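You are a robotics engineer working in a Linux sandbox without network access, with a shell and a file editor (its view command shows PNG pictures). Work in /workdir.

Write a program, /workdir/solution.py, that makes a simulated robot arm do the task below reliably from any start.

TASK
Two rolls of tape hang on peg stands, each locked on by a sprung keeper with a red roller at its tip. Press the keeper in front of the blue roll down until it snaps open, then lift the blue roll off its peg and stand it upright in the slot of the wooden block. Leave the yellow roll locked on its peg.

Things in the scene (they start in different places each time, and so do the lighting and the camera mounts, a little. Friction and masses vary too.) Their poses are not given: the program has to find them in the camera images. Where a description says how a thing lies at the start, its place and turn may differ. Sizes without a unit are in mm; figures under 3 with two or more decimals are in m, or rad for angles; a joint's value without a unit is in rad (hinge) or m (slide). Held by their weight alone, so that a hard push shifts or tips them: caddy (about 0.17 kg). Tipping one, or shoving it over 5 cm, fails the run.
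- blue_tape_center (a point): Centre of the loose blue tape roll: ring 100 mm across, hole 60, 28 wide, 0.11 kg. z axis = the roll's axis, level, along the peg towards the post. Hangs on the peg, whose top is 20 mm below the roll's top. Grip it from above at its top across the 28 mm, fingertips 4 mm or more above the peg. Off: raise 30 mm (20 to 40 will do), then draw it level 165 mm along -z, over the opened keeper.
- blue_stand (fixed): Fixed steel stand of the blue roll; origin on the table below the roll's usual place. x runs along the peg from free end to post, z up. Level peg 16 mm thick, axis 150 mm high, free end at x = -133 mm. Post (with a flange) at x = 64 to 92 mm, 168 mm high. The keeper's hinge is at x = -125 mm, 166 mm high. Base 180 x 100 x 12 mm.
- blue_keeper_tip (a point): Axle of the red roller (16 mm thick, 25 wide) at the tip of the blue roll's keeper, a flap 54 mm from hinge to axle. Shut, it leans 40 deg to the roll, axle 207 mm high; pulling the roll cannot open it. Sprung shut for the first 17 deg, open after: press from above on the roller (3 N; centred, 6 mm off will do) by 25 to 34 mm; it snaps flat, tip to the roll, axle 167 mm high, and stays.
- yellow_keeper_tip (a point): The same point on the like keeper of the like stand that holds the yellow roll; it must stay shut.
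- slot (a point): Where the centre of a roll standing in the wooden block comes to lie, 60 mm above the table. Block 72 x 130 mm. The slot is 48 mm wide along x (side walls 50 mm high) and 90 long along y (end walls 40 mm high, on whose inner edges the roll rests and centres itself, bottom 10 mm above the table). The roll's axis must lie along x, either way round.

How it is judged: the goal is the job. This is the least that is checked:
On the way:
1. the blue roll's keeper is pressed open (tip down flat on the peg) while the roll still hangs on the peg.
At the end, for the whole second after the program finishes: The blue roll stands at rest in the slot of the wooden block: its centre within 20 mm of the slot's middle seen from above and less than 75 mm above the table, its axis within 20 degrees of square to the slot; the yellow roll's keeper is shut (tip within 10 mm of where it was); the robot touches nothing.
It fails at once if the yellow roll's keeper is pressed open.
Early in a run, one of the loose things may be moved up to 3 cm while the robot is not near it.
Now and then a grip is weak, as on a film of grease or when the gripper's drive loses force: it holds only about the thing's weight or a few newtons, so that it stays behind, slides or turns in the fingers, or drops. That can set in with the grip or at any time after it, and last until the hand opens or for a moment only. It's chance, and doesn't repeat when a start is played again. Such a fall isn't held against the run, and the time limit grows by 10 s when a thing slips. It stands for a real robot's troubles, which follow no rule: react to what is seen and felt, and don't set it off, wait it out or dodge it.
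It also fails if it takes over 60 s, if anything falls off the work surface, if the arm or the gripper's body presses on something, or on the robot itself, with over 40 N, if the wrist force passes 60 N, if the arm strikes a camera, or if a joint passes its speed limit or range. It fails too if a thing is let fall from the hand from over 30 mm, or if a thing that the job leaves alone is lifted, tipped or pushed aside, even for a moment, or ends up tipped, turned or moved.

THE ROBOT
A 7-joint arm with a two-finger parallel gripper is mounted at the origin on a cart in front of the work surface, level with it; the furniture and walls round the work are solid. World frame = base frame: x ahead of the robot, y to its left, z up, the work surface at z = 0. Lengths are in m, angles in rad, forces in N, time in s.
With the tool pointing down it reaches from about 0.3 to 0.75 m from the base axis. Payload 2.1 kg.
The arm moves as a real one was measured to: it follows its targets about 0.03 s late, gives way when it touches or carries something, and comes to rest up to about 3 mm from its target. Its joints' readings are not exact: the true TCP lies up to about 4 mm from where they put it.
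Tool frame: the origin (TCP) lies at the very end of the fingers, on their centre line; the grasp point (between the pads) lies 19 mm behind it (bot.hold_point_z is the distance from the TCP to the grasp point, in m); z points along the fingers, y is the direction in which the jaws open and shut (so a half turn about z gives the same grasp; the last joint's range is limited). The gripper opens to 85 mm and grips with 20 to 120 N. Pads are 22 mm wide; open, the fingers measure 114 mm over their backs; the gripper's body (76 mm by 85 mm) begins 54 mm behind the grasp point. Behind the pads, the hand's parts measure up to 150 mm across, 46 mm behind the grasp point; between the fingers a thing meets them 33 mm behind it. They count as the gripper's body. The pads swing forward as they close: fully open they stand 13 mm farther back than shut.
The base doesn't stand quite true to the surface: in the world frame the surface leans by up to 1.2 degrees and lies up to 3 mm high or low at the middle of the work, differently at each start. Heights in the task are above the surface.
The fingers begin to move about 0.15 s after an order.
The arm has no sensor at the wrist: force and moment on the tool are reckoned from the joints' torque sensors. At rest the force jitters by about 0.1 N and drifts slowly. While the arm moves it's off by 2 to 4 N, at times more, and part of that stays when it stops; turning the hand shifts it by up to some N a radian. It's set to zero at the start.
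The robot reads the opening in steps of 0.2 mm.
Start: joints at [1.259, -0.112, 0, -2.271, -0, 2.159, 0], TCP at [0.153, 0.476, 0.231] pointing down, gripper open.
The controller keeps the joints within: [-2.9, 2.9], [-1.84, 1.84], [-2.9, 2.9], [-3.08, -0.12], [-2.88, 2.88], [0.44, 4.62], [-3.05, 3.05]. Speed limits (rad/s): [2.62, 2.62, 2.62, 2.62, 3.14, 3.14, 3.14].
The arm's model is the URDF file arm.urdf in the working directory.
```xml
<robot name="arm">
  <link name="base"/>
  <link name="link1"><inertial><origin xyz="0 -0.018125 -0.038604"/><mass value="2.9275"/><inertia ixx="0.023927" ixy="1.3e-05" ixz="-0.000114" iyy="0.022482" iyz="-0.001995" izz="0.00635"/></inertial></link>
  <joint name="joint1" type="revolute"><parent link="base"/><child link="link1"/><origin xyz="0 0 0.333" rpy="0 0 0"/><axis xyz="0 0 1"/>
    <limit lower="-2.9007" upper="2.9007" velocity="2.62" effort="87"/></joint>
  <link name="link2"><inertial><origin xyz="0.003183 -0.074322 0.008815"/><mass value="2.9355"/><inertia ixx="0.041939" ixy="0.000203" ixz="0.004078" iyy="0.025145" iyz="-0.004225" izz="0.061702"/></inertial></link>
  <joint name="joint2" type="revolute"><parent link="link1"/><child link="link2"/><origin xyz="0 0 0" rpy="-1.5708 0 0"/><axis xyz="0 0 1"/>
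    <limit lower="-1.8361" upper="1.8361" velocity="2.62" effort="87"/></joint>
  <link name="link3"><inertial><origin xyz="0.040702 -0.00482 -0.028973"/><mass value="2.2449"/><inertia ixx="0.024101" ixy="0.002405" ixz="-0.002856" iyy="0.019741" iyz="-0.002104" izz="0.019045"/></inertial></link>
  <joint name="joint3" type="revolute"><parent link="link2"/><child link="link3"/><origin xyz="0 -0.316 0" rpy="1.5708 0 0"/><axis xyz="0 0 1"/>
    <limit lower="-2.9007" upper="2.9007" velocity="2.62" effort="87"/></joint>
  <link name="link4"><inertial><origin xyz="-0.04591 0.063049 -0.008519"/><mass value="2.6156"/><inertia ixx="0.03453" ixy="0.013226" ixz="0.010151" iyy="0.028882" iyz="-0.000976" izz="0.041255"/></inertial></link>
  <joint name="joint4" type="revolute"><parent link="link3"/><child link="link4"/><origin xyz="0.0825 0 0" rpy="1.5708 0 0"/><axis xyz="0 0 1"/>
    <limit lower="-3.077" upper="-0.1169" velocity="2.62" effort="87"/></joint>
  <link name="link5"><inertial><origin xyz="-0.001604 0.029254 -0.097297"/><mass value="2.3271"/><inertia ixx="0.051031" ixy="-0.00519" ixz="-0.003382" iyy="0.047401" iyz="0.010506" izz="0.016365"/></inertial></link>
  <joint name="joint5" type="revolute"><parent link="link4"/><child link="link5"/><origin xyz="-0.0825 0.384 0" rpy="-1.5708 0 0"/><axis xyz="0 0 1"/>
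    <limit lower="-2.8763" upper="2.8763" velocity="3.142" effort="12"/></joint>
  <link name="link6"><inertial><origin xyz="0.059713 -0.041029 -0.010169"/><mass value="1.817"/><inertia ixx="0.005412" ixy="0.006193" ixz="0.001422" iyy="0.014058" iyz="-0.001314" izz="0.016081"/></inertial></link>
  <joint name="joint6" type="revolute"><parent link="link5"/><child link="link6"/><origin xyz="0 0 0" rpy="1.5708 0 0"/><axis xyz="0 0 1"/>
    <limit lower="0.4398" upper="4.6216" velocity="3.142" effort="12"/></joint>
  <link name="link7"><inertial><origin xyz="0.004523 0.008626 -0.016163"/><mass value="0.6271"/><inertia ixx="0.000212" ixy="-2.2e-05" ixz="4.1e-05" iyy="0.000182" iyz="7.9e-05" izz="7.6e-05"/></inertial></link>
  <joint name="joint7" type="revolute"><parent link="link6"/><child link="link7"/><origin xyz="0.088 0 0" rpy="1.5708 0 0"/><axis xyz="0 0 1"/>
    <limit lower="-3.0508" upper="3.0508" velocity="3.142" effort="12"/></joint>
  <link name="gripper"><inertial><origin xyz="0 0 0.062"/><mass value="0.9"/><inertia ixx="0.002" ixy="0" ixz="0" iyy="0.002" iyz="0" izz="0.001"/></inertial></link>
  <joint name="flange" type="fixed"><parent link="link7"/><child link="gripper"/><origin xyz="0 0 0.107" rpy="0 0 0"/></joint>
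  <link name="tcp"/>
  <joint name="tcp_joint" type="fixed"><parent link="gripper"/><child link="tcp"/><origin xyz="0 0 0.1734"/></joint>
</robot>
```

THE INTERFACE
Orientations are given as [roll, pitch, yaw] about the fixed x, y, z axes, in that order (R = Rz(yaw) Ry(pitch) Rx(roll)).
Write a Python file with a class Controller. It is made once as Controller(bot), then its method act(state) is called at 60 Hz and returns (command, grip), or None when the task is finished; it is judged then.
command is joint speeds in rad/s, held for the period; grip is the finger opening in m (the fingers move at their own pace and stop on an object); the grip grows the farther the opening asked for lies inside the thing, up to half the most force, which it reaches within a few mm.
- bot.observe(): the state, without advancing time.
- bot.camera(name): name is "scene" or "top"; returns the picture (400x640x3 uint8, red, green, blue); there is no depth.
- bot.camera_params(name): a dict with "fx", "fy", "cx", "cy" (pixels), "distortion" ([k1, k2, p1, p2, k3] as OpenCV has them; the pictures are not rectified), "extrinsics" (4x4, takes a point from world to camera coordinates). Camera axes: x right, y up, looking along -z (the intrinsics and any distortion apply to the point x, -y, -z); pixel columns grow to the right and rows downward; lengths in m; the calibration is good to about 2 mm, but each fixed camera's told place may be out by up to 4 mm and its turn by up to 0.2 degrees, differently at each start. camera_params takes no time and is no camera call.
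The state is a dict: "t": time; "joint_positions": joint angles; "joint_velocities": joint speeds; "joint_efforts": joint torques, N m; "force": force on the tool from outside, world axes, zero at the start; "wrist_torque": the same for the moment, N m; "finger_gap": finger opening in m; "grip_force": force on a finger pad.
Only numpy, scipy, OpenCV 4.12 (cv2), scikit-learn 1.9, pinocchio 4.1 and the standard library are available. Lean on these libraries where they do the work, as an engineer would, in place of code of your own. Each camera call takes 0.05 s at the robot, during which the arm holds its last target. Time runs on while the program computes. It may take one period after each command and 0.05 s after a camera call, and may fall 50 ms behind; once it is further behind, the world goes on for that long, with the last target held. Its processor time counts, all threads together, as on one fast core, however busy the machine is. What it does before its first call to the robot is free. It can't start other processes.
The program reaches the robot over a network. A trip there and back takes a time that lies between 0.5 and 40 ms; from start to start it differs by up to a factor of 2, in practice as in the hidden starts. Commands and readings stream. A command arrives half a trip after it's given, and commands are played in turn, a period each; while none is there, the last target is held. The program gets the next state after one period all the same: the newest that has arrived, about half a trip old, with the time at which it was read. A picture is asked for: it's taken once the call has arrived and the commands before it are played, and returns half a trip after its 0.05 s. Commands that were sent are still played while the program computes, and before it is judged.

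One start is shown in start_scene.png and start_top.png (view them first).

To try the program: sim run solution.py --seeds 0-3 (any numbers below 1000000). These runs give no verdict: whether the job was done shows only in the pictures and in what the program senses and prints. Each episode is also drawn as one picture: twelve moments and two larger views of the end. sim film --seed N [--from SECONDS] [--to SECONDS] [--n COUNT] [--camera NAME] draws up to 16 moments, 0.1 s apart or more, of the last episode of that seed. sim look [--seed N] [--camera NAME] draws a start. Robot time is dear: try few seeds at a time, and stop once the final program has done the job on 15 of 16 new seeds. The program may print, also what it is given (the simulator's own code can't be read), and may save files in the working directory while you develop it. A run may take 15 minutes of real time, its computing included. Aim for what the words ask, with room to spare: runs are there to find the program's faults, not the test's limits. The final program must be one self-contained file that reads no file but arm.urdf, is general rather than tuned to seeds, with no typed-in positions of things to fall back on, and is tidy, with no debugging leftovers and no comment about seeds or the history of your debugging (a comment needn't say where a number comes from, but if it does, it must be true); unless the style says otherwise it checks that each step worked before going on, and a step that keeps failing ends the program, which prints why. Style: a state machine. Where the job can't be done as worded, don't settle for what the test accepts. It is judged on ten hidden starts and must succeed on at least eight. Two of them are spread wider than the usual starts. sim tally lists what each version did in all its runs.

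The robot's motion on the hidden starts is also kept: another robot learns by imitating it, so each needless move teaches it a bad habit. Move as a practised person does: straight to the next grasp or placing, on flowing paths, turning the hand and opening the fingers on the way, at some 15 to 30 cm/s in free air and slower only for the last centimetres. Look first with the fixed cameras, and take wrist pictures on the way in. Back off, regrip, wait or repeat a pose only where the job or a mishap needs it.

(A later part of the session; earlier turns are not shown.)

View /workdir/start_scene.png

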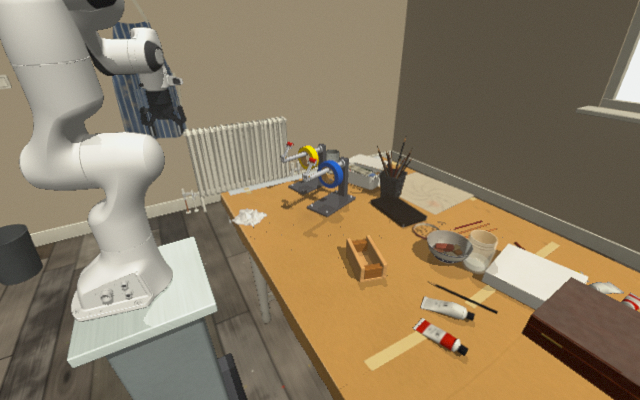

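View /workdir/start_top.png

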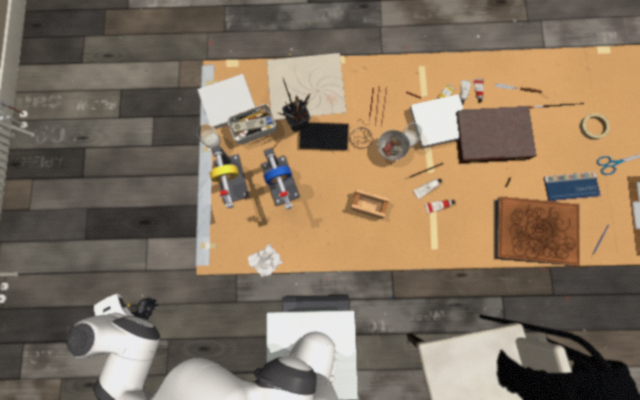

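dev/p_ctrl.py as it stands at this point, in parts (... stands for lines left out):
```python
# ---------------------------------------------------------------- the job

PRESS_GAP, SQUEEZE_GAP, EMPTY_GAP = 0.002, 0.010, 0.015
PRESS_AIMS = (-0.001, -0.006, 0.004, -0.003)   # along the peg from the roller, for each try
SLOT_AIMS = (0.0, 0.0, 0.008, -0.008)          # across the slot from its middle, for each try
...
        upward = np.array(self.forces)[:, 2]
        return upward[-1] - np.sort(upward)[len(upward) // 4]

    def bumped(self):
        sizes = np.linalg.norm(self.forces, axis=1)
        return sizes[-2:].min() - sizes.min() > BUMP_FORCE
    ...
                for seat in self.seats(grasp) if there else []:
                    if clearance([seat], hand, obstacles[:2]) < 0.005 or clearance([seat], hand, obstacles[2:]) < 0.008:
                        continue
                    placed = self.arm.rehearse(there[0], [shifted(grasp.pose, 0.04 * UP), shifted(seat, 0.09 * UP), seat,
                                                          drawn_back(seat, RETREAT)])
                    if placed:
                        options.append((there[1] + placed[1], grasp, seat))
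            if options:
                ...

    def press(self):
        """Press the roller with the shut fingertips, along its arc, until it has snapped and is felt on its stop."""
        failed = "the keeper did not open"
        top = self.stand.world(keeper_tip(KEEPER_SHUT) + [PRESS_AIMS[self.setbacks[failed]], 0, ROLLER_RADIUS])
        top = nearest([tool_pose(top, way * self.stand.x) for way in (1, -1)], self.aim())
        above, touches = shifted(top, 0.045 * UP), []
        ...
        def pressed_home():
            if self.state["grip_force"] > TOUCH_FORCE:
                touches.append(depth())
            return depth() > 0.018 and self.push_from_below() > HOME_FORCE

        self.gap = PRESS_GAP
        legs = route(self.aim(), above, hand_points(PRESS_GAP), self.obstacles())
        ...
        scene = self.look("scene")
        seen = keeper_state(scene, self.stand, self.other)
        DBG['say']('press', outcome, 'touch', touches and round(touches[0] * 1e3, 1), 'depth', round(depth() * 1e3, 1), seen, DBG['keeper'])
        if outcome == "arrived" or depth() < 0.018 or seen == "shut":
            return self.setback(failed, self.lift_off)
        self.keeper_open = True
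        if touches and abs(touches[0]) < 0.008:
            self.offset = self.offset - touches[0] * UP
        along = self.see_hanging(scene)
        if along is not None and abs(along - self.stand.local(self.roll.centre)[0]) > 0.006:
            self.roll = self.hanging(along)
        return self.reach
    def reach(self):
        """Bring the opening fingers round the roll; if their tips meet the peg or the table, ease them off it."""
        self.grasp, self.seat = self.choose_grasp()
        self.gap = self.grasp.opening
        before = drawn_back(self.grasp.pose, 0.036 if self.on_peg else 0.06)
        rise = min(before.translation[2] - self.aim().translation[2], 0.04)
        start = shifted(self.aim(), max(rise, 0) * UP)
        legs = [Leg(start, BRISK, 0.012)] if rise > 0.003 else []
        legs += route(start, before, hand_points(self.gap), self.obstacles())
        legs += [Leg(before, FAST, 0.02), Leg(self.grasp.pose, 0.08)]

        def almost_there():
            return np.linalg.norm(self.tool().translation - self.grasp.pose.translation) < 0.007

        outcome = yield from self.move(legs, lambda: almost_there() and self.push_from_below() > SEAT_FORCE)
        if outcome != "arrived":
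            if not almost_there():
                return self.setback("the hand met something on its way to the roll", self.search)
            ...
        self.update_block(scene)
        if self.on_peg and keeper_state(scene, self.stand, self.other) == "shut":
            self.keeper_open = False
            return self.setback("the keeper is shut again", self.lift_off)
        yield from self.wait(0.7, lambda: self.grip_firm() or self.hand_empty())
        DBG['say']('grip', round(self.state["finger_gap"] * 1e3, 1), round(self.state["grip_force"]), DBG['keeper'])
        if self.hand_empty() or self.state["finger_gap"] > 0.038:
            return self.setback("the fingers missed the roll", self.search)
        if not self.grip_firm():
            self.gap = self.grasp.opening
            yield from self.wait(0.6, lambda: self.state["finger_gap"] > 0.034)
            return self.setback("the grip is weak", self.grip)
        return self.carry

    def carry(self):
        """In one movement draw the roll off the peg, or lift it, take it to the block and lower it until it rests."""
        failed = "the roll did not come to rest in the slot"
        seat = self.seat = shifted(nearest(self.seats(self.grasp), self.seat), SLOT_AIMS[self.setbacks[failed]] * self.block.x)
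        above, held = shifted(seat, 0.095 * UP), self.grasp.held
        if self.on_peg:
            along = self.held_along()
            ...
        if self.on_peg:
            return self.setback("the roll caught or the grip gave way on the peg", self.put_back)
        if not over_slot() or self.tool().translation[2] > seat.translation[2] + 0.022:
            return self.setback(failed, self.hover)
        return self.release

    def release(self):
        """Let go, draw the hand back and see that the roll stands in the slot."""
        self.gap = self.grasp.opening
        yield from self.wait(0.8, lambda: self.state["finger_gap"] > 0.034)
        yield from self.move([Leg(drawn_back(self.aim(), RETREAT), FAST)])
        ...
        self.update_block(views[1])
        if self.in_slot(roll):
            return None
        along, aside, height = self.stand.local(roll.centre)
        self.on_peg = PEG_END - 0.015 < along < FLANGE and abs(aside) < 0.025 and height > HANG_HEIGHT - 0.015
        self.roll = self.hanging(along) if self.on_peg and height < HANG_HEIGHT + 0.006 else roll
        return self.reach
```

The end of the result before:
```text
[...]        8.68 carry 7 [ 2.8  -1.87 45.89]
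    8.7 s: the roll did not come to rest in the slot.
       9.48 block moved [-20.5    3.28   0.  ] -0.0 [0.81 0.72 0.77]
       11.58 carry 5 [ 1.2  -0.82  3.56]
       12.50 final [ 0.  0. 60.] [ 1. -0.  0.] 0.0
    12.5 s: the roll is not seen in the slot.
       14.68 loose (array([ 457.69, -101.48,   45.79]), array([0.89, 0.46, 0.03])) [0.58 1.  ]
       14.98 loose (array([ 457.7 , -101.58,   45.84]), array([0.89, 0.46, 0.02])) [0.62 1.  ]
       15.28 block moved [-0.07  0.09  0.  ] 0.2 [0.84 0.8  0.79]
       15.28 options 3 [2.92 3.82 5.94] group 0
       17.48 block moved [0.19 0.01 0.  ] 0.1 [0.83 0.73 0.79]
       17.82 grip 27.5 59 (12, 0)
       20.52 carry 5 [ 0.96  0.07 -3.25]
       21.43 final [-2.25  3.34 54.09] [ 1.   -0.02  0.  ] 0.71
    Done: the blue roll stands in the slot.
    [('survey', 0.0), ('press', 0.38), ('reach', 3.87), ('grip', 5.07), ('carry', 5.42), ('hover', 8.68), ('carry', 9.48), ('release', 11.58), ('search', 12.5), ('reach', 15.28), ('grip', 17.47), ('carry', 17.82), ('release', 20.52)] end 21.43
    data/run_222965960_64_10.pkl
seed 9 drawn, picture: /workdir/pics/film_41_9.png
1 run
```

```bash
cd /workdir; mv data/run_* data/old; python3 - <<'E'
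c=open('dev/p_ctrl.py').read()
def rep(a,b):
    global c
    assert c.count(a)==1,(a,c.count(a)); c=c.replace(a,b)
rep("self.stand.local(self.roll.centre)[0]) > 0.006","self.stand.local(self.roll.centre)[0]) > 0.009")
rep("TRIES = 4\n","TRIES = 4\nPRESS_FAILED, SLOT_FAILED = \"the keeper is not open\", \"the roll did not come to rest in the slot\"\n")
rep('        failed = "the keeper did not open"\n','')
rep('        failed = "the roll did not come to rest in the slot"\n','')
rep("PRESS_AIMS[self.setbacks[failed]]","PRESS_AIMS[self.setbacks[PRESS_FAILED]]")
rep("self.setback(failed, self.lift_off)","self.setback(PRESS_FAILED, self.lift_off)")
rep('self.setback("the keeper is shut again", self.lift_off)',"self.setback(PRESS_FAILED, self.lift_off)")
rep("self.setback(failed, self.hover)","self.setback(SLOT_FAILED, self.hover)")
rep("        seat = self.seat = shifted(nearest(self.seats(self.grasp), self.seat), SLOT_AIMS[self.setbacks[failed]] * self.block.x)\n",
    "        nudge = SLOT_AIMS[self.setbacks[SLOT_FAILED]] * self.block.x\n        seat = self.seat = shifted(nearest(self.seats(self.grasp), self.seat), nudge)\n")
rep("            return depth() > 0.018 and self.push_from_below() > HOME_FORCE\n",
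    "            return depth() > SNAPPED_DEPTH and max(self.push_from_below(), self.push_from_aside()) > HOME_FORCE\n")
rep("depth() < 0.018","depth() < SNAPPED_DEPTH")
rep("    def bumped(self):",'''    def push_from_aside(self):
        level = np.array(self.forces)[:, :2]
        return np.linalg.norm(level[-1] - np.median(level, 0))

    def bumped(self):''')
rep("        self.gap = self.grasp.opening\n        before =","        before =")
rep("route(start, before, hand_points(self.gap)","route(start, before, hand_points(self.grasp.opening)")
rep('''        outcome = yield from self.move(legs, lambda: almost_there() and self.push_from_below() > SEAT_FORCE)
''','''        def touched_down():
            if self.aim().translation[2] > start.translation[2] - 0.014:   # the fingers open once off the roller
                self.gap = self.grasp.opening
            return almost_there() and self.push_from_below() > SEAT_FORCE

        outcome = yield from self.move(legs, touched_down)
''')
a=c.index('PRESS_GAP, SQUEEZE_GAP');b=c.index('TRIES = 4')
c=c[:a]+'''PRESS_GAP, SQUEEZE_GAP = 0.002, 0.010          # finger openings asked for
EMPTY_GAP, LET_GO_GAP = 0.015, 0.034           # finger gaps at which the roll is gone, or let go
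PRESS_AIMS = (-0.001, -0.006, 0.004, -0.003)   # along the peg from the roller, for each try
SLOT_AIMS = (0.0, 0.0, 0.008, -0.008)          # across the slot from its middle, for each try
SNAPPED_DEPTH = 0.018                          # pressed this far, the keeper is past its snap
PEG_GRIP_DEPTH = 0.0145                        # leaves the fingertips 5.5 mm above the peg
FREE_GRIP_DEPTH = 0.022
OVER_ROLLER, OVER_HINGE = 0.165, 0.160         # heights of the roll's centre as it is drawn off
DRAWN_OFF = -0.178                             # the roll's place along the peg when it is well clear
RETREAT = 0.06                                 # how far the hand draws back from the roll it has let go
TOUCH_FORCE, FIRM_GRIP = 0.6, 40.0             # N on a pad
SEAT_FORCE, HOME_FORCE, BUMP_FORCE = 5.0, 7.5, 11.0   # rises in the force on the tool, N
'''+c[b:]
c=c.replace('self.state["finger_gap"] > 0.034','self.state["finger_gap"] > LET_GO_GAP')
rep('''                    placed = self.arm.rehearse(there[0], [shifted(grasp.pose, 0.04 * UP), shifted(seat, 0.09 * UP), seat,
                                                          drawn_back(seat, RETREAT)])
''','''                    way = [shifted(grasp.pose, 0.04 * UP), shifted(seat, 0.09 * UP), seat, drawn_back(seat, RETREAT)]
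                    placed = self.arm.rehearse(there[0], way)
''')
rep("        along, aside, height = self.stand.local(roll.centre)\n        self.on_peg = PEG_END - 0.015 < along < FLANGE and abs(aside)","        along, across, height = self.stand.local(roll.centre)\n        self.on_peg = PEG_END - 0.015 < along < FLANGE and abs(across)")
open('dev/p_ctrl.py','w').write(c)
E
cat > dev/final.sh <<'E'
cd /workdir; cat dev/p_head.py dev/p_vision.py dev/p_motion.py dev/p_ctrl.py | grep -v "^ *DBG" > solution.py; grep -n DBG solution.py; python3 -c "import ast;ast.parse(open('solution.py').read())"; awk 'length>125{print FILENAME": "FNR": "length}' solution.py; wc -l solution.py
E
sh dev/final.sh; sed -n 1,420p solution.py
```

```bash
cd /workdir; sed -n '/^# -* the job/,$p' solution.py
```

```text
solution.py: 950: 126
1049 solution.py
"""Open the blue roll's keeper, draw the roll off its peg and stand it in the slot.

Poses come from fitting the known shapes to the two fixed cameras' pictures; heights
are then corrected by touch. A state machine drives the job, one method per state.
"""
from collections import Counter, deque
from dataclasses import dataclass
from functools import cached_property
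from itertools import product

import cv2
import numpy as np
import pinocchio as pin
from scipy.linalg import orth
from scipy.ndimage import gaussian_filter1d
from scipy.optimize import least_squares

cv2.setNumThreads(1)

DT = 1 / 60
UP = np.array([0.0, 0.0, 1.0])
CIRCLE = np.array([[np.cos(angle), np.sin(angle)] for angle in np.radians(np.arange(0, 360, 7.5))])

# Sizes of the things, in m; those of a stand and of the block in their own frames.
ROLL_RADIUS, HOLE_RADIUS, ROLL_WIDTH = 0.050, 0.030, 0.028
PEG_HEIGHT, PEG_RADIUS, PEG_END, FLANGE = 0.150, 0.008, -0.133, 0.064
HANG_HEIGHT = PEG_HEIGHT + PEG_RADIUS - HOLE_RADIUS
HINGE = np.array([-0.125, 0.0, 0.166])
KEEPER_LENGTH, ROLLER_RADIUS, ROLLER_WIDTH = 0.054, 0.008, 0.025
KEEPER_SHUT, KEEPER_OPEN = np.radians(40), np.radians(76)   # open, it rests on a springy stop short of flat
SLOT_HEIGHT, END_WALL_HEIGHT = 0.060, 0.040

# Shapes as boxes, each given by two opposite corners.
BLOCK_BOXES = np.array([[[-36, -65, 0], [-24, 65, 50]],         # side walls
                        [[24, -65, 0], [36, 65, 50]],
                        [[-24, -65, 0], [24, -45, 40]],         # end walls
                        [[-24, 45, 0], [24, 65, 40]],
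                        [[-24, -65, 0], [24, 65, 6]]]) / 1000   # floor
STAND_BOXES = np.array([[[-80, -50, 0], [100, 50, 12]],         # base
                        [[70, -16, 12], [92, 16, 168]],         # post
                        [[64, -14, 138], [70, 14, 162]],        # flange
                        [[-117, -7, 143], [64, 7, 158]],        # peg
                        [[-133, -12, 144], [-117, 12, 171]]]) / 1000   # hinge
SHUT_KEEPER_BOX = np.array([[-120, -14, 160], [-80, 14, 215]]) / 1000
OPEN_KEEPER_BOX = np.array([[-117, -14, 158], [-64, 14, 187]]) / 1000
HANGING_ROLL_BOX = np.array([[-16, -50, 80], [16, 50, 178]]) / 1000
TABLE_BOX = np.array([[-1.0, -1.0, -1.0], [1.0, 1.0, 0.0]])

# Standard deviations of a camera's sight line, of the table's height and of its lean.
CAMERA_ERROR, TABLE_ERROR, LEAN_ERROR = 0.0025, 0.003, 0.01


def unit(v):
    return v / np.linalg.norm(v, axis=-1, keepdims=True)


def square_to(axis):
    """Two unit vectors square to an axis and to each other."""
    first = unit(np.array([-axis[1], axis[0], 0.0]) if abs(axis[2]) < 0.9 else np.array([axis[2], 0.0, -axis[0]]))
    return np.array([first, pin.skew(axis) @ first])


def cylinder_rims(centre, axis, radius, width):
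    rim = centre + radius * CIRCLE @ square_to(axis)
    return np.vstack([rim + axis * width / 2, rim - axis * width / 2])


def keeper_tip(lean):
    """The roller's axle in the stand's frame, the keeper leaning `lean` from upright."""
    return HINGE + KEEPER_LENGTH * np.array([np.sin(lean), 0.0, np.cos(lean)])


@dataclass
class Frame:
    """A frame standing on the table, which leans by a small turn about world x and y."""
    origin: np.ndarray
    yaw: float
    lean: tuple = (0.0, 0.0)

    @cached_property
    def rotation(self):
        return pin.exp3(np.array([*self.lean, 0.0])) @ pin.exp3(self.yaw * UP)

    @property
    def x(self):
        return self.rotation[:, 0]

    def world(self, points):
        return np.asarray(points) @ self.rotation.T + self.origin

    def local(self, points):
        return (np.asarray(points) - self.origin) @ self.rotation


@dataclass
class Roll:
    centre: np.ndarray
    axis: np.ndarray


# ---------------------------------------------------------------- seeing

DIRECTIONS = CIRCLE[::2].T   # an outline is its reach in each of these directions of the picture
GOOD_FIT = 0.55              # least share of a patch's colours that a fitted shape must explain
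EDGE_LOSS = 0.4              # pixels by which the colour tests fall short of a thing's edge


@dataclass
class Blob:
    centre: np.ndarray
    area: int
    pixels: np.ndarray


class View:
    """One picture with its calibration."""

    def __init__(self, image, params):
        self.rgb = image.astype(np.float32) + 8
        self.focal = np.array([params["fx"], params["fy"]])
        self.principal = np.array([params["cx"], params["cy"]])
        self.matrix = np.array([[params["fx"], 0, params["cx"]], [0, params["fy"], params["cy"]], [0, 0, 1]])
        self.distortion = np.asarray(params["distortion"], float)
        pose = np.diag([1.0, -1.0, -1.0]) @ np.asarray(params["extrinsics"])[:3]
        self.rotation, self.translation = pose[:, :3], pose[:, 3]
        self.position = -self.rotation.T @ self.translation

    def project(self, points):
        """World points to pixels; cv2.projectPoints, with its Jacobian, is too slow for the fits."""
        p = points @ self.rotation.T + self.translation
        x, y = p[..., 0] / p[..., 2], p[..., 1] / p[..., 2]
        k1, k2, p1, p2, k3 = self.distortion
        r2 = x * x + y * y
        gain = 1 + r2 * (k1 + r2 * (k2 + r2 * k3)) + 2 * (p1 * y + p2 * x)
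        return np.stack([x * gain + p2 * r2, y * gain + p1 * r2], -1) * self.focal + self.principal

    def ray(self, pixel):
        xy = cv2.undistortPoints(np.array([[pixel]], float), self.matrix, self.distortion).ravel()
        return unit(np.append(xy, 1.0) @ self.rotation)

    def at_height(self, pixel, z):
        ray = self.ray(pixel)
        return self.position + ray * (z - self.position[2]) / ray[2]

    def scale(self, point):
        """Pixels per m at a point."""
        return self.focal[0] / (self.rotation[2] @ point + self.translation[2])

    @cached_property
    def table(self):
        """The table's colour: the median of the brighter orange pixels."""
        pixels = self.rgb[::4, ::4].reshape(-1, 3)
        pixels = pixels[pixels[:, 0] > 1.5 * pixels[:, 2]]
        return np.median(pixels[pixels[:, 0] >= np.median(pixels[:, 0])], 0)

    @cached_property
    def colours(self):
        """For each colour a map that is positive where the picture shows it."""
        r, g, b = cv2.split(self.rgb)
        table_r, table_g, table_b = self.table
        return {"blue": b - 1.3 * np.maximum(r, g) - 6,
                "red": r - 1.9 * np.maximum(g, b) - 12,
                "yellow": np.minimum(g - 1.25 * table_g / table_b * b - 4, 3 * (g - 0.95 * table_g / table_r * r))}

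    def blobs(self, colour, least):
        """Patches of one colour with at least `least` pixels, the largest first."""
        mask = (self.colours[colour] > 0).astype(np.uint8)
        _, labels, stats, centres = cv2.connectedComponentsWithStats(mask)
        found = []
        for i in np.flatnonzero(stats[1:, 4] >= least) + 1:
            u, v, w, h, area = stats[i]
            pixels = np.argwhere(labels[v:v + h, u:u + w] == i)[:, ::-1] + [u, v]
            found.append(Blob(centres[i], area, pixels))
        return sorted(found, key=lambda blob: -blob.area)

    def outline(self, colour, point, radius):
        """How far a colour reaches, in each direction of the picture, round a world point."""
        centre, reach = self.project(point), radius * self.scale(point)
        half, zoom = int(reach) + 2, 4
        patch = cv2.getRectSubPix(self.colours[colour], (2 * half + 1,) * 2, tuple(np.round(centre)))
        mask = cv2.resize(patch, None, fx=zoom, fy=zoom) > 0
        _, labels, stats, _ = cv2.connectedComponentsWithStats(mask.astype(np.uint8))
        solid = stats[:, 4] >= max(1.5 * zoom ** 2, 0.15 * stats[1:, 4].max(initial=0))
        pixels = (np.argwhere(mask & solid[labels])[:, ::-1] + 0.5) / zoom - 0.5 - half + np.round(centre)
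        pixels = pixels[np.linalg.norm(pixels - centre, axis=1) < reach]
        return (pixels @ DIRECTIONS).max(0) if len(pixels) else None

    def cylinder_outline(self, centre, axis, radius, width):
        """What `outline` gives for a cylinder in full view."""
        return (self.project(cylinder_rims(centre, axis, radius, width)) @ DIRECTIONS).max(0)

    @cached_property
    def redness(self):
        """log(R/G) above that of the table, which shadows hardly change."""
        return np.clip(np.log(self.rgb[..., 0] / self.rgb[..., 1] * self.table[1] / self.table[0]), -0.2, 0.35)

    @cached_property
    def shades(self):
        """Redness and brightness, weighted for telling a shape's faces apart."""
        return cv2.GaussianBlur(np.dstack([self.redness / 0.03, np.log(self.rgb[..., 1]) / 0.3]), None, 0.5)


def outline_misfit(seen, model):
    """Residuals in pixels that level off sooner where less is seen, as a part may be hidden."""
    error = seen - model
    return 2 * error / np.sqrt(1 + (error / np.where(error < 0, 0.7, 2.0)) ** 2)


def triangulate(views, rays, height=None):
    """The point nearest to one ray from each view and, if given, to an expected height."""
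    rows = [np.eye(3) - np.outer(ray, ray) for ray in rays]
    values = [row @ view.position for row, view in zip(rows, views)]
    if height is not None:
        rows.append(UP[None] * CAMERA_ERROR / TABLE_ERROR)
        values.append([height * CAMERA_ERROR / TABLE_ERROR])
    return np.linalg.lstsq(np.vstack(rows), np.concatenate(values), rcond=None)[0]


def face_template(view, frame, boxes, ignored):
    """For the pixels on and beside a shape: the point seen, in its frame, and each face's share in the pixel."""
    zoom = 3
    eye = frame.local(view.position)
    corners = view.project(frame.world([corner for box in boxes for corner in product(*box.T)]))
    first, last = corners.min(0).astype(int) - 3, corners.max(0).astype(int) + 4
    size = tuple(last - first)
    u, v = np.meshgrid(*[a + (np.arange(n * zoom) + 0.5) / zoom - 0.5 for a, n in zip(first, size)])
    xy = cv2.undistortPoints(np.dstack([u, v]).reshape(-1, 1, 2), view.matrix, view.distortion)[:, 0]
    rays = (np.column_stack([xy, np.ones(len(xy))]) @ view.rotation @ frame.rotation).T.astype(np.float32, order="C")
    depth, face = np.full(len(xy), 3, np.float32), np.zeros(len(xy), int)
    for i, box in enumerate([*ignored, *boxes, TABLE_BOX], -len(ignored)):
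        crossings = (box - eye).astype(np.float32)[..., None] / rays
        entries = crossings.min(0)
        enter = entries.max(0)
        hit = (enter < crossings.max(0).min(0)) & (enter < depth)
        depth[hit], face[hit] = enter[hit], 3 * i + entries[:, hit].argmax(0)
    points = (eye + (rays * depth).T).reshape(*u.shape, 3)[1::zoom, 1::zoom]
    shares = [cv2.resize((face == i).reshape(u.shape).astype(np.float32), size, interpolation=cv2.INTER_AREA)
              for i in np.unique(face[face >= 0])]
    shares = cv2.GaussianBlur(np.dstack(shares), None, 0.8)
    near = cv2.dilate((points[..., 2] > 0.001).astype(np.uint8), np.ones((5, 5))) > 0
    used = near & (shares.sum(-1) > 0.95)
    return points[used], shares[used]


def fit_faces(view, frame, boxes, ignored=()):
    """Slide and turn a shape until each face covers one colour; also give the share of the colours explained."""
    for _ in range(4):
        points, shares = face_template(view, frame, boxes, ignored)
        solver = np.linalg.pinv(shares, 0.01)

        def placed(p):
            return Frame(frame.origin + [0.001 * p[0], 0.001 * p[1], 0], frame.yaw + 0.02 * p[2])

        def sample(p):
            at = view.project(placed(p).world(points)).astype(np.float32)
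            return cv2.remap(view.shades, at[None], None, cv2.INTER_CUBIC)[0].astype(float)

        def residuals(p):
            colours = sample(p)
            return (colours - shares @ (solver @ colours)).ravel()

        def slopes(p):
            return np.column_stack([residuals(p + step / 2) - residuals(p - step / 2) for step in np.eye(3)])

        fit = least_squares(residuals, np.zeros(3), slopes, loss="soft_l1", ftol=1e-3, max_nfev=8)
        explained = 1 - np.mean(fit.fun ** 2) / sample(fit.x).var(0).mean()
        frame = placed(fit.x)
        if np.abs(fit.x).max() < 2:
            break
    return frame, explained


def guess_stand(top, colour):
    """A stand's frame and its roll's centre from above alone: a roll with a shut roller in line with its axis."""
    shut = keeper_tip(KEEPER_SHUT)
    rollers = [top.at_height(blob.centre, shut[2]) for blob in top.blobs("red", 4)]
    for blob in top.blobs(colour, 50):
        centre = top.at_height(blob.centre, PEG_HEIGHT)
        longest = np.linalg.eigh(np.cov(blob.pixels.T))[1][:, 1]
        across = unit(top.at_height(blob.centre + longest, PEG_HEIGHT) - centre)
        for tip in sorted(rollers, key=lambda tip: abs((centre - tip) @ across)):
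            if not 0.04 < np.linalg.norm((centre - tip)[:2]) < 0.15 or abs((centre - tip) @ across) > 0.05:
                continue
            yaw = np.arctan2(*(centre - tip)[1::-1])
            rough = Frame(tip - pin.exp3(yaw * UP) @ shut, yaw)
            roll_box = HANGING_ROLL_BOX + [rough.local(centre)[0], 0, 0]
            frame, explained = fit_faces(top, rough, STAND_BOXES, [SHUT_KEEPER_BOX, roll_box])
            if explained > GOOD_FIT:
                return frame, centre
    return None


def find_stand(views, colour):
    """A stand's frame and its roll's place along the peg, or None. The first view is the one from above."""
    guess = guess_stand(views[0], colour)
    if guess is None:
        return None
    plan, centre = guess
    along = plan.local(centre)[0]
    tip = keeper_tip(KEEPER_SHUT)
    seen = [(view.outline(colour, plan.world([along, 0, HANG_HEIGHT]), 0.07),
             view.outline("red", plan.world(tip), 0.026)) for view in views]

    def residuals(p):
        stand = Frame(p[:3], plan.yaw, p[4:6])
        shifts, swells = p[6:10].reshape(2, 2), p[10:].reshape(2, 2)
        parts = [(stand.world([p[3], 0, HANG_HEIGHT]), stand.x, ROLL_RADIUS, ROLL_WIDTH),
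                 (stand.world(tip), stand.rotation[:, 1], ROLLER_RADIUS, ROLLER_WIDTH)]
        base = views[0].project(stand.world(0.03 * UP)) + shifts[0] - views[0].project(plan.world(0.03 * UP))
        out = [p[2:3] / TABLE_ERROR, p[4:6] / LEAN_ERROR, p[10:] / 0.3, base / 0.3]
        for view, outlines, shift, swell in zip(views, seen, shifts, swells):
            out.append(shift / (CAMERA_ERROR * view.scale(centre)))
            out += [outline_misfit(outline, view.cylinder_outline(*part) + shift @ DIRECTIONS + extra)
                    for outline, part, extra in zip(outlines, parts, swell) if outline is not None]
        return np.concatenate(out)

    start = np.r_[plan.origin, along, np.zeros(10)]
    scales = np.r_[np.full(4, 0.003), np.full(2, LEAN_ERROR), np.ones(8)]
    fit = least_squares(residuals, start, x_scale=scales, ftol=1e-3, max_nfev=15).x
    return Frame(fit[:3], plan.yaw, fit[4:6]), fit[3]


def fit_roll(views, guess, spread, turn):
    """Fit the blue roll near a guess; also give the share of its outline that each view confirms.

    The rows of `spread` and the angle `turn` say how far its centre and axis are likely to be off.
    """
    reach = 0.062 + np.abs(spread).max()
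    seen = [view.outline("blue", guess.centre, reach) for view in views]
    if any(outline is None for outline in seen):
        return guess, np.zeros(len(views))
    tilts = turn * square_to(guess.axis)

    def placed(p):
        return Roll(guess.centre + p[:3] @ spread, unit(guess.axis + p[3:5] @ tilts))

    def outlines(p):
        roll = placed(p)
        return [view.cylinder_outline(roll.centre, roll.axis, ROLL_RADIUS, ROLL_WIDTH) - EDGE_LOSS
                + CAMERA_ERROR * view.scale(guess.centre) * shift @ DIRECTIONS
                for view, shift in zip(views, p[5:].reshape(-1, 2))]

    def residuals(p):
        return np.concatenate([p, *map(outline_misfit, seen, outlines(p))])

    starts = [np.r_[step, np.zeros(4 + 2 * len(views))] for step in np.linspace(-1.5, 1.5, 13)]
    start = min(starts, key=lambda p: np.sum(residuals(p) ** 2))
    fit = least_squares(residuals, start, ftol=1e-3, max_nfev=12).x
    errors = np.array(seen) - outlines(fit)
    return placed(fit), np.mean(abs(errors) < 1.0, 1) - np.mean(errors > 2.0, 1)


def find_loose_roll(views):
    """The blue roll in any pose, or None: a blue patch of each view on crossing rays, then the best fit."""
    best = (0.45, None)
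    for blobs in product(*[view.blobs("blue", 40)[:4] for view in views]):
        pixels = [(blob.pixels.min(0) + blob.pixels.max(0)) / 2 for blob in blobs]
        centre = triangulate(views, [view.ray(pixel) for view, pixel in zip(views, pixels)])
        apart = max(np.linalg.norm(view.project(centre) - pixel) / view.scale(centre) for view, pixel in zip(views, pixels))
        if apart > 0.03 or not -0.01 < centre[2] < 0.2:
            continue
        seen = [view.outline("blue", centre, 0.08) for view in views]
        if any(outline is None for outline in seen):
            continue
        axes = [UP] + [unit(np.append(level, rise)) for level in CIRCLE[::3] for rise in (0.01, 0.6, 1.7)]
        axes.sort(key=lambda axis: sum(np.abs(outline - view.cylinder_outline(centre, axis, ROLL_RADIUS, ROLL_WIDTH)).sum()
                                       for view, outline in zip(views, seen)))
        for axis in axes[:4]:
            roll, shares = fit_roll(views, Roll(centre, axis), 0.015 * np.eye(3), 0.3)
            if shares.mean() > best[0]:
                best = (shares.mean(), roll)
    return best[1]


def keeper_state(view, stand, other):
    """The keeper is "open" or "shut" by where the view shows its red roller; None if that is hidden."""
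    red = np.argwhere(view.colours["red"] > 0)[:, ::-1]

    def near(point, radius):
        return np.linalg.norm(red - view.project(point), axis=1) < radius * view.scale(point)

    own = ~near(other.world(keeper_tip(KEEPER_SHUT)), 0.02)
    opened, shut = [np.sum(own & near(stand.world(keeper_tip(lean)), 0.013)) for lean in (KEEPER_OPEN, KEEPER_SHUT)]
    return None if max(opened, shut) < 3 else "shut" if shut > 2 * opened else "open"


def guess_block(views):
    """Rough frame of the block: match its two red-brown end walls in the pictures, anywhere within reach."""
    step = 0.005
    grid = np.stack(np.meshgrid(np.arange(0.1, 0.9, step), np.arange(-0.75, 0.75, step), [END_WALL_HEIGHT]), -1)[:, :, 0]
    plans = [cv2.remap(view.redness, view.project(grid).astype(np.float32), None, cv2.INTER_LINEAR) for view in views]
    plan = np.mean([np.clip(plan, -0.04, 0.22) for plan in plans], 0)
    x, y = np.meshgrid(*[np.arange(-16, 17) * step] * 2)
    best = (0.0, None)
    for yaw in np.radians(np.arange(-90, 90, 7.5)):
        u, v = x * np.cos(yaw) + y * np.sin(yaw), y * np.cos(yaw) - x * np.sin(yaw)
        walls = cv2.GaussianBlur(((abs(u) < 0.024) & (abs(abs(v) - 0.055) < 0.011)).astype(np.float32), None, 0.8)
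        _, score, _, (column, row) = cv2.minMaxLoc(cv2.matchTemplate(plan, walls, cv2.TM_CCOEFF_NORMED))
        if score > best[0]:
            best = (score, Frame(grid[row + 16, column + 16] * [1, 1, 0], yaw))
    return best[1] if best[0] > 0.35 else None


def find_block(views):
    """The block's frame and how far from that the last view alone puts it, or None."""
    rough = guess_block(views)
    if rough is None:
        return None
    fits = [(view, *fit_faces(view, rough, BLOCK_BOXES)) for view in views]
    good = [(view, frame) for view, frame, explained in fits if explained > GOOD_FIT]
    if not good:
        return None
    views, frames = zip(*good)
    rays = [unit(frame.world(END_WALL_HEIGHT * UP) - view.position) for view, frame in good]
    origin = triangulate(views, rays, END_WALL_HEIGHT) - END_WALL_HEIGHT * UP
    return Frame(origin, np.mean([frame.yaw for frame in frames])), frames[-1].origin - origin


def follow_block(view, before):
    """The block's frame in one view, within 6 cm of where it was before; None if the roll hides it or none fits."""
```

```text
# ---------------------------------------------------------------- the job

PRESS_GAP, SQUEEZE_GAP = 0.002, 0.010          # finger openings asked for
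EMPTY_GAP, LET_GO_GAP = 0.015, 0.034           # finger gaps at which the roll is gone, or let go
PRESS_AIMS = (-0.001, -0.006, 0.004, -0.003)   # along the peg from the roller, for each try
SLOT_AIMS = (0.0, 0.0, 0.008, -0.008)          # across the slot from its middle, for each try
SNAPPED_DEPTH = 0.018                          # pressed this far, the keeper is past its snap
PEG_GRIP_DEPTH = 0.0145                        # leaves the fingertips 5.5 mm above the peg
FREE_GRIP_DEPTH = 0.022
OVER_ROLLER, OVER_HINGE = 0.165, 0.160         # heights of the roll's centre as it is drawn off
DRAWN_OFF = -0.178                             # the roll's place along the peg when it is well clear
RETREAT = 0.06                                 # how far the hand draws back from the roll it has let go
TOUCH_FORCE, FIRM_GRIP = 0.6, 40.0             # N on a pad
SEAT_FORCE, HOME_FORCE, BUMP_FORCE = 5.0, 7.5, 11.0   # rises in the force on the tool, N
TRIES = 4
PRESS_FAILED, SLOT_FAILED = "the keeper is not open", "the roll did not come to rest in the slot"


class Failure(Exception):
    """The job can't go on."""


class Controller:
    """Each state is a generator that yields joint speeds and returns the next state.

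    survey -> press -> reach -> grip -> carry -> release -> done; after a mishap the job
    goes on by way of lift_off, put_back, hover or search.
    """

    def __init__(self, bot):
        self.bot = bot
        self.arm = Arm()
        self.state = self.target = self.gap = self.home = None
        self.forces = deque(maxlen=30)
        self.offset = np.zeros(3)    # from a place as the cameras have it to the same as the joints have it
        self.stand = self.other = self.other_boxes = self.block = self.block_error = None
        self.roll = self.grasp = self.seat = None
        self.keeper_open, self.on_peg = False, True
        self.setbacks = Counter()
        self.machine = self.run()

    def act(self, state):
        self.state = state
        self.forces.append(np.array(state["force"]))
        if self.target is None:
            self.target, self.gap = np.array(state["joint_positions"]), min(state["finger_gap"], 0.085)
            self.home = self.aim()
        speeds = next(self.machine, None)
        return None if speeds is None else (speeds, self.gap)

    def run(self):
        state = self.survey
        try:
            while state is not None:
                state = yield from state()
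            print("Done: the blue roll stands in the slot.")
        except Failure as failure:
            print(f"Stopped in state '{state.__name__}': {failure}.")

    def setback(self, what, state):
        """Count a step that went wrong and go on with `state`, unless it keeps going wrong."""
        self.setbacks[what] += 1
        if self.setbacks[what] >= TRIES:
            raise Failure(f"{what}, {TRIES} times")
        print(f"{self.state['t']:.1f} s: {what}.")
        return state

    # ---- senses

    def look(self, name):
        return View(self.bot.camera(name), self.bot.camera_params(name))

    def tool(self):
        """Where the tool is."""
        return shifted(self.arm.pose(np.asarray(self.state["joint_positions"])), -self.offset)

    def aim(self):
        """Where the tool has been sent."""
        return shifted(self.arm.pose(self.target), -self.offset)

    def hand_empty(self):
        return self.state["finger_gap"] < EMPTY_GAP

    def grip_firm(self):
        return self.state["grip_force"] > FIRM_GRIP and not self.hand_empty()

    def push_from_below(self):
        """The upward force's rise in the last half second; its level is not to be trusted in motion."""
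        upward = np.array(self.forces)[:, 2]
        return upward[-1] - np.sort(upward)[len(upward) // 4]

    def push_from_aside(self):
        level = np.array(self.forces)[:, :2]
        return np.linalg.norm(level[-1] - np.median(level, 0))

    def bumped(self):
        sizes = np.linalg.norm(self.forces, axis=1)
        return sizes[-2:].min() - sizes.min() > BUMP_FORCE

    def update_block(self, scene):
        """Follow the block, should it have been moved; the scene camera sees it past the arm."""
        seen = follow_block(scene, Frame(self.block.origin + self.block_error, self.block.yaw))
        if seen is not None:
            self.block = Frame(seen.origin - self.block_error, seen.yaw)

    def hanging(self, along):
        return Roll(self.stand.world([along, 0, HANG_HEIGHT]), self.stand.x)

    def see_hanging(self, scene):
        """The roll's place on the bare part of the peg, or None if the view does not show it there."""
        roll, (share,) = fit_roll([scene], self.hanging(0.0), self.stand.rotation.T * [[0.035], [0.001], [0.001]], 0.02)
        along = self.stand.local(roll.centre)[0]
        return along if share > 0.45 and along > OPEN_KEEPER_BOX[1, 0] else None

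    def in_slot(self, roll):
        off = self.block.local(roll.centre) - SLOT_HEIGHT * UP
        return bool(np.all(abs(off) < [0.013, 0.015, 0.013]) and abs(roll.axis @ self.block.x) > np.cos(0.25))

    def held_along(self):
        """The place along the peg of the roll in the hand."""
        return self.stand.local(self.tool().act(self.grasp.held.centre))[0]

    # ---- plans

    def obstacles(self):
        keeper = OPEN_KEEPER_BOX if self.keeper_open else SHUT_KEEPER_BOX
        table = Frame(self.block.origin, 0.0, self.stand.lean)
        return [(self.stand, [*STAND_BOXES, keeper]), (self.other, self.other_boxes),
                (self.block, BLOCK_BOXES), (table, [TABLE_BOX])]

    def seats(self, grasp):
        return standing_poses(grasp.held, self.block.world(SLOT_HEIGHT * UP), self.block.x)

    def choose_grasp(self):
        """The most natural grasp with room for the hand that also lets the arm stand the roll in the slot."""
        obstacles, groups = self.obstacles(), []
        if abs(self.roll.axis[2]) < 0.75:
            groups += width_grasps(self.roll, PEG_GRIP_DEPTH if self.on_peg else FREE_GRIP_DEPTH)
        if abs(self.roll.axis[2]) > 0.5:
            groups += wall_grasps(self.roll)
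        for group in groups:
            options = []
            for grasp in group:
                hand = np.vstack([hand_points(grasp.opening), hand_points(ROLL_WIDTH)])
                if clearance([grasp.pose, drawn_back(grasp.pose, 0.03)], hand, obstacles) < 0.003:
                    continue
                there = self.arm.rehearse(self.target, [drawn_back(grasp.pose, 0.05), grasp.pose])
                for seat in self.seats(grasp) if there else []:
                    if clearance([seat], hand, obstacles[:2]) < 0.005 or clearance([seat], hand, obstacles[2:]) < 0.008:
                        continue
                    way = [shifted(grasp.pose, 0.04 * UP), shifted(seat, 0.09 * UP), seat, drawn_back(seat, RETREAT)]
                    placed = self.arm.rehearse(there[0], way)
                    if placed:
                        options.append((there[1] + placed[1], grasp, seat))
            if options:
                return min(options, key=lambda option: option[0])[1:]
        raise Failure("the roll lies where the hand can't grip it")

    def over_peg(self, along, height):
        return nearest(standing_poses(self.grasp.held, self.stand.world([along, 0, height]), self.stand.x), self.aim())

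    # ---- motions

    def wait(self, seconds, until=lambda: False):
        for _ in range(round(seconds / DT)):
            yield np.zeros(7)
            if until():
                return

    def move(self, legs, until=lambda: False):
        """Follow legs. Return "arrived"; or brake and return "stopped" when `until` says so, or "blocked"."""
        path = Path(self.aim(), legs)
        points = path.timed()
        place, pace, outcome = 0.0, 1.0, "arrived"
        self.forces = deque([self.forces[-1]], self.forces.maxlen)
        while place < len(points) - 1 and pace > 0:
            if outcome == "arrived":
                outcome = "stopped" if until() else "blocked" if self.bumped() or pace < 0.1 else outcome
            place = min(place + pace, len(points) - 1)
            index = min(int(place), len(points) - 2)
            stride = points[index + 1] - points[index]
            goal = shifted(path.pose(points[index] + (place - index) * stride), self.offset)
            angles = np.clip(self.arm.step(self.target, goal), self.arm.lower + 0.03, self.arm.upper - 0.03)
            speeds = (angles - self.target) / DT
            excess = np.abs(speeds).max() / JOINT_SPEED
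            if outcome == "arrived":
                pace = min(1.0, pace + 0.03, pace / max(excess, 1e-6))
            else:
                pace -= 4 * ACCELERATION * DT ** 2 / (np.linalg.norm(stride) + 1e-9)
            speeds /= max(1.0, excess / 1.15)
            self.target = self.target + speeds * DT
            yield speeds
        return outcome

    # ---- states of the job

    def survey(self):
        """Find both stands, the blue roll and the block."""
        views = [self.look("top"), self.look("scene")]
        found = {"blue stand": find_stand(views, "blue"), "yellow stand": find_stand(views, "yellow"),
                 "block": find_block(views)}
        yield from self.wait(DT)
        for name, thing in found.items():
            if thing is None:
                return self.setback(f"the {name} was not found", self.survey)
        (self.stand, along), (self.other, other_along), (self.block, self.block_error) = found.values()
        self.roll = self.hanging(along)
        self.other_boxes = [*STAND_BOXES, SHUT_KEEPER_BOX, HANGING_ROLL_BOX + [other_along, 0, 0]]
        return self.press

    def press(self):
        """Press the roller with the shut fingertips, along its arc, until it has snapped and is felt on its stop."""
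        top = self.stand.world(keeper_tip(KEEPER_SHUT) + [PRESS_AIMS[self.setbacks[PRESS_FAILED]], 0, ROLLER_RADIUS])
        top = nearest([tool_pose(top, way * self.stand.x) for way in (1, -1)], self.aim())
        above, touches = shifted(top, 0.045 * UP), []

        def depth():
            return top.translation[2] - self.tool().translation[2]

        def pressed_home():
            if self.state["grip_force"] > TOUCH_FORCE:
                touches.append(depth())
            return depth() > SNAPPED_DEPTH and max(self.push_from_below(), self.push_from_aside()) > HOME_FORCE

        self.gap = PRESS_GAP
        legs = route(self.aim(), above, hand_points(PRESS_GAP), self.obstacles())
        legs += [Leg(above, FAST, 0.035), Leg(shifted(top, 0.010 * UP), BRISK), Leg(shifted(top, -0.004 * UP), SLOW, 0.004),
                 Leg(shifted(top, 0.015 * self.stand.x - 0.022 * UP), 1.5 * SLOW, 0.005),
                 Leg(shifted(top, 0.015 * self.stand.x - 0.050 * UP), 1.2 * SLOW)]
        outcome = yield from self.move(legs, pressed_home)
        scene = self.look("scene")
        seen = keeper_state(scene, self.stand, self.other)
        if outcome == "arrived" or depth() < SNAPPED_DEPTH or seen == "shut":
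            return self.setback(PRESS_FAILED, self.lift_off)
        self.keeper_open = True
        if touches and abs(touches[0]) < 0.008:
            self.offset = self.offset - touches[0] * UP
        along = self.see_hanging(scene)
        if along is not None and abs(along - self.stand.local(self.roll.centre)[0]) > 0.009:
            self.roll = self.hanging(along)
        return self.reach

    def reach(self):
        """Bring the opening fingers round the roll; if their tips meet the peg or the table, ease them off it."""
        self.grasp, self.seat = self.choose_grasp()
        before = drawn_back(self.grasp.pose, 0.036 if self.on_peg else 0.06)
        rise = min(before.translation[2] - self.aim().translation[2], 0.04)
        start = shifted(self.aim(), max(rise, 0) * UP)
        legs = [Leg(start, BRISK, 0.012)] if rise > 0.003 else []
        legs += route(start, before, hand_points(self.grasp.opening), self.obstacles())
        legs += [Leg(before, FAST, 0.02), Leg(self.grasp.pose, 0.08)]

        def almost_there():
            return np.linalg.norm(self.tool().translation - self.grasp.pose.translation) < 0.007

        def touched_down():
            if self.aim().translation[2] > start.translation[2] - 0.014:   # the fingers open once off the roller
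                self.gap = self.grasp.opening
            return almost_there() and self.push_from_below() > SEAT_FORCE

        outcome = yield from self.move(legs, touched_down)
        if outcome != "arrived":
            if not almost_there():
                return self.setback("the hand met something on its way to the roll", self.search)
            self.offset = self.offset + (self.tool().translation[2] + 0.004 - self.grasp.pose.translation[2]) * UP
            yield from self.move([Leg(self.grasp.pose, SLOW)])
        return self.grip

    def grip(self):
        """Close the fingers; while they move, see where the block is now and that the keeper is still open."""
        self.gap = SQUEEZE_GAP
        yield from self.wait(DT)
        scene = self.look("scene")
        self.update_block(scene)
        if self.on_peg and keeper_state(scene, self.stand, self.other) == "shut":
            self.keeper_open = False
            return self.setback(PRESS_FAILED, self.lift_off)
        yield from self.wait(0.7, lambda: self.grip_firm() or self.hand_empty())
        if self.hand_empty() or self.state["finger_gap"] > 0.038:
            return self.setback("the fingers missed the roll", self.search)
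        if not self.grip_firm():
            self.gap = self.grasp.opening
            yield from self.wait(0.6, lambda: self.state["finger_gap"] > LET_GO_GAP)
            return self.setback("the grip is weak", self.grip)
        return self.carry

    def carry(self):
        """In one movement draw the roll off the peg, or lift it, take it to the block and lower it until it rests."""
        nudge = SLOT_AIMS[self.setbacks[SLOT_FAILED]] * self.block.x
        seat = self.seat = shifted(nearest(self.seats(self.grasp), self.seat), nudge)
        above, held = shifted(seat, 0.095 * UP), self.grasp.held
        if self.on_peg:
            along = self.held_along()
            legs = [Leg(self.over_peg(along, OVER_ROLLER), 0.12, 0.012), Leg(self.over_peg(-0.095, OVER_ROLLER), BRISK, 0.01)]
            if along < -0.09:
                legs = [Leg(self.over_peg(along, OVER_HINGE), 0.12, 0.004)]
            legs.append(Leg(self.over_peg(DRAWN_OFF, OVER_HINGE - 0.002), 0.2, 0.025))
        else:
            rise = above.act(held.centre)[2] - self.aim().act(held.centre)[2]
            legs = [Leg(shifted(self.aim(), max(rise, 0.01) * UP), 0.2, 0.04)]
        points = np.vstack([hand_points(ROLL_WIDTH), cylinder_rims(held.centre, held.axis, ROLL_RADIUS, ROLL_WIDTH)[::2]])
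        legs += route(legs[-1].pose, above, points, self.obstacles())
        legs += [Leg(above, FAST, 0.04), Leg(shifted(seat, 0.035 * UP), 0.13), Leg(shifted(seat, 0.012 * UP), 2 * SLOW),
                 Leg(shifted(seat, -0.012 * UP), 0.75 * SLOW)]

        def over_slot():
            off = self.tool().translation - seat.translation
            return np.hypot(*off[:2]) < 0.015 and off[2] < 0.05

        def must_stop():
            self.on_peg = self.on_peg and self.held_along() > PEG_END - ROLL_WIDTH / 2
            weak = self.on_peg and self.held_along() > PEG_END + 0.03 and not self.grip_firm()
            return self.hand_empty() or weak or (over_slot() and self.push_from_below() > SEAT_FORCE)

        yield from self.move(legs, must_stop)
        if self.hand_empty():
            return self.setback("the roll slipped from the fingers", self.search)
        if self.on_peg:
            return self.setback("the roll caught or the grip gave way on the peg", self.put_back)
        if not over_slot() or self.tool().translation[2] > seat.translation[2] + 0.022:
            return self.setback(SLOT_FAILED, self.hover)
        return self.release

    def release(self):
        """Let go, draw the hand back and see that the roll stands in the slot."""
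        self.gap = self.grasp.opening
        yield from self.wait(0.8, lambda: self.state["finger_gap"] > LET_GO_GAP)
        yield from self.move([Leg(drawn_back(self.aim(), RETREAT), FAST)])
        slot = Roll(self.block.world(SLOT_HEIGHT * UP), self.block.x)
        roll, (share,) = fit_roll([self.look("scene")], slot, 0.006 * np.eye(3), 0.1)
        if share < 0.35 or not self.in_slot(roll):
            return self.setback("the roll is not seen in the slot", self.search)
        return None

    # ---- states after a mishap

    def lift_off(self):
        """Take the fingers up, clear of the keeper, for another press."""
        if self.state["finger_gap"] > EMPTY_GAP:
            self.gap = self.grasp.opening
            yield from self.wait(0.4)
        clear = self.stand.world(keeper_tip(KEEPER_SHUT))[2] + 0.045
        yield from self.move([Leg(shifted(self.aim(), (clear - self.aim().translation[2]) * UP), BRISK)])
        return self.press

    def put_back(self):
        """Hang the roll on the bare peg again, to grip it afresh."""
        along = max(self.held_along(), -0.015)
        height = self.stand.local(self.aim().act(self.grasp.held.centre))[2]
        legs = [Leg(self.over_peg(along, height), 0.1, 0.008), Leg(self.over_peg(along, HANG_HEIGHT), SLOW)]
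        yield from self.move(legs, lambda: self.hand_empty() or (self.held_along() > along - 0.005
                                                                 and self.push_from_below() > SEAT_FORCE))
        return self.search

    def hover(self):
        """Raise the roll and see again where the block is."""
        rise = max(self.seat.translation[2] + 0.11 - self.aim().translation[2], 0.03)
        yield from self.move([Leg(shifted(self.aim(), rise * UP), BRISK)], self.hand_empty)
        if self.hand_empty():
            return self.search
        self.update_block(self.look("scene"))
        return self.carry

    def search(self):
        """Find the roll again: under the hand on the peg, or else anywhere, with the arm out of the way."""
        self.gap = self.grasp.opening
        yield from self.wait(0.35)
        along = self.see_hanging(self.look("scene")) if self.on_peg else None
        if along is not None:
            self.roll = self.hanging(along)
            return self.reach
        start = drawn_back(self.aim(), 0.05)
        bearing = min(np.arctan2(*start.translation[1::-1]) + 0.6, np.arctan2(*self.home.translation[1::-1]))
        aside = tool_pose(np.array([0.36 * np.cos(bearing), 0.36 * np.sin(bearing), 0.28]), self.stand.x)
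        aside = nearest([aside, tool_pose(aside.translation, -self.stand.x)], start)
        legs = route(start, aside, hand_points(self.gap), self.obstacles())
        yield from self.move([Leg(start, BRISK, 0.03), *legs, Leg(aside, FAST)])
        roll = last = None
        for _ in range(12):
            views = [self.look("top"), self.look("scene")]
            last, roll = roll, find_loose_roll(views)
            yield from self.wait(0.1)
            if roll is None or (last and np.linalg.norm(roll.centre - last.centre) < 0.003):
                break
        if roll is None:
            return self.setback("the roll was not found", self.search)
        self.update_block(views[1])
        if self.in_slot(roll):
            return None
        along, across, height = self.stand.local(roll.centre)
        self.on_peg = PEG_END - 0.015 < along < FLANGE and abs(across) < 0.025 and height > HANG_HEIGHT - 0.015
        self.roll = self.hanging(along) if self.on_peg and height < HANG_HEIGHT + 0.006 else roll
        return self.reach
```

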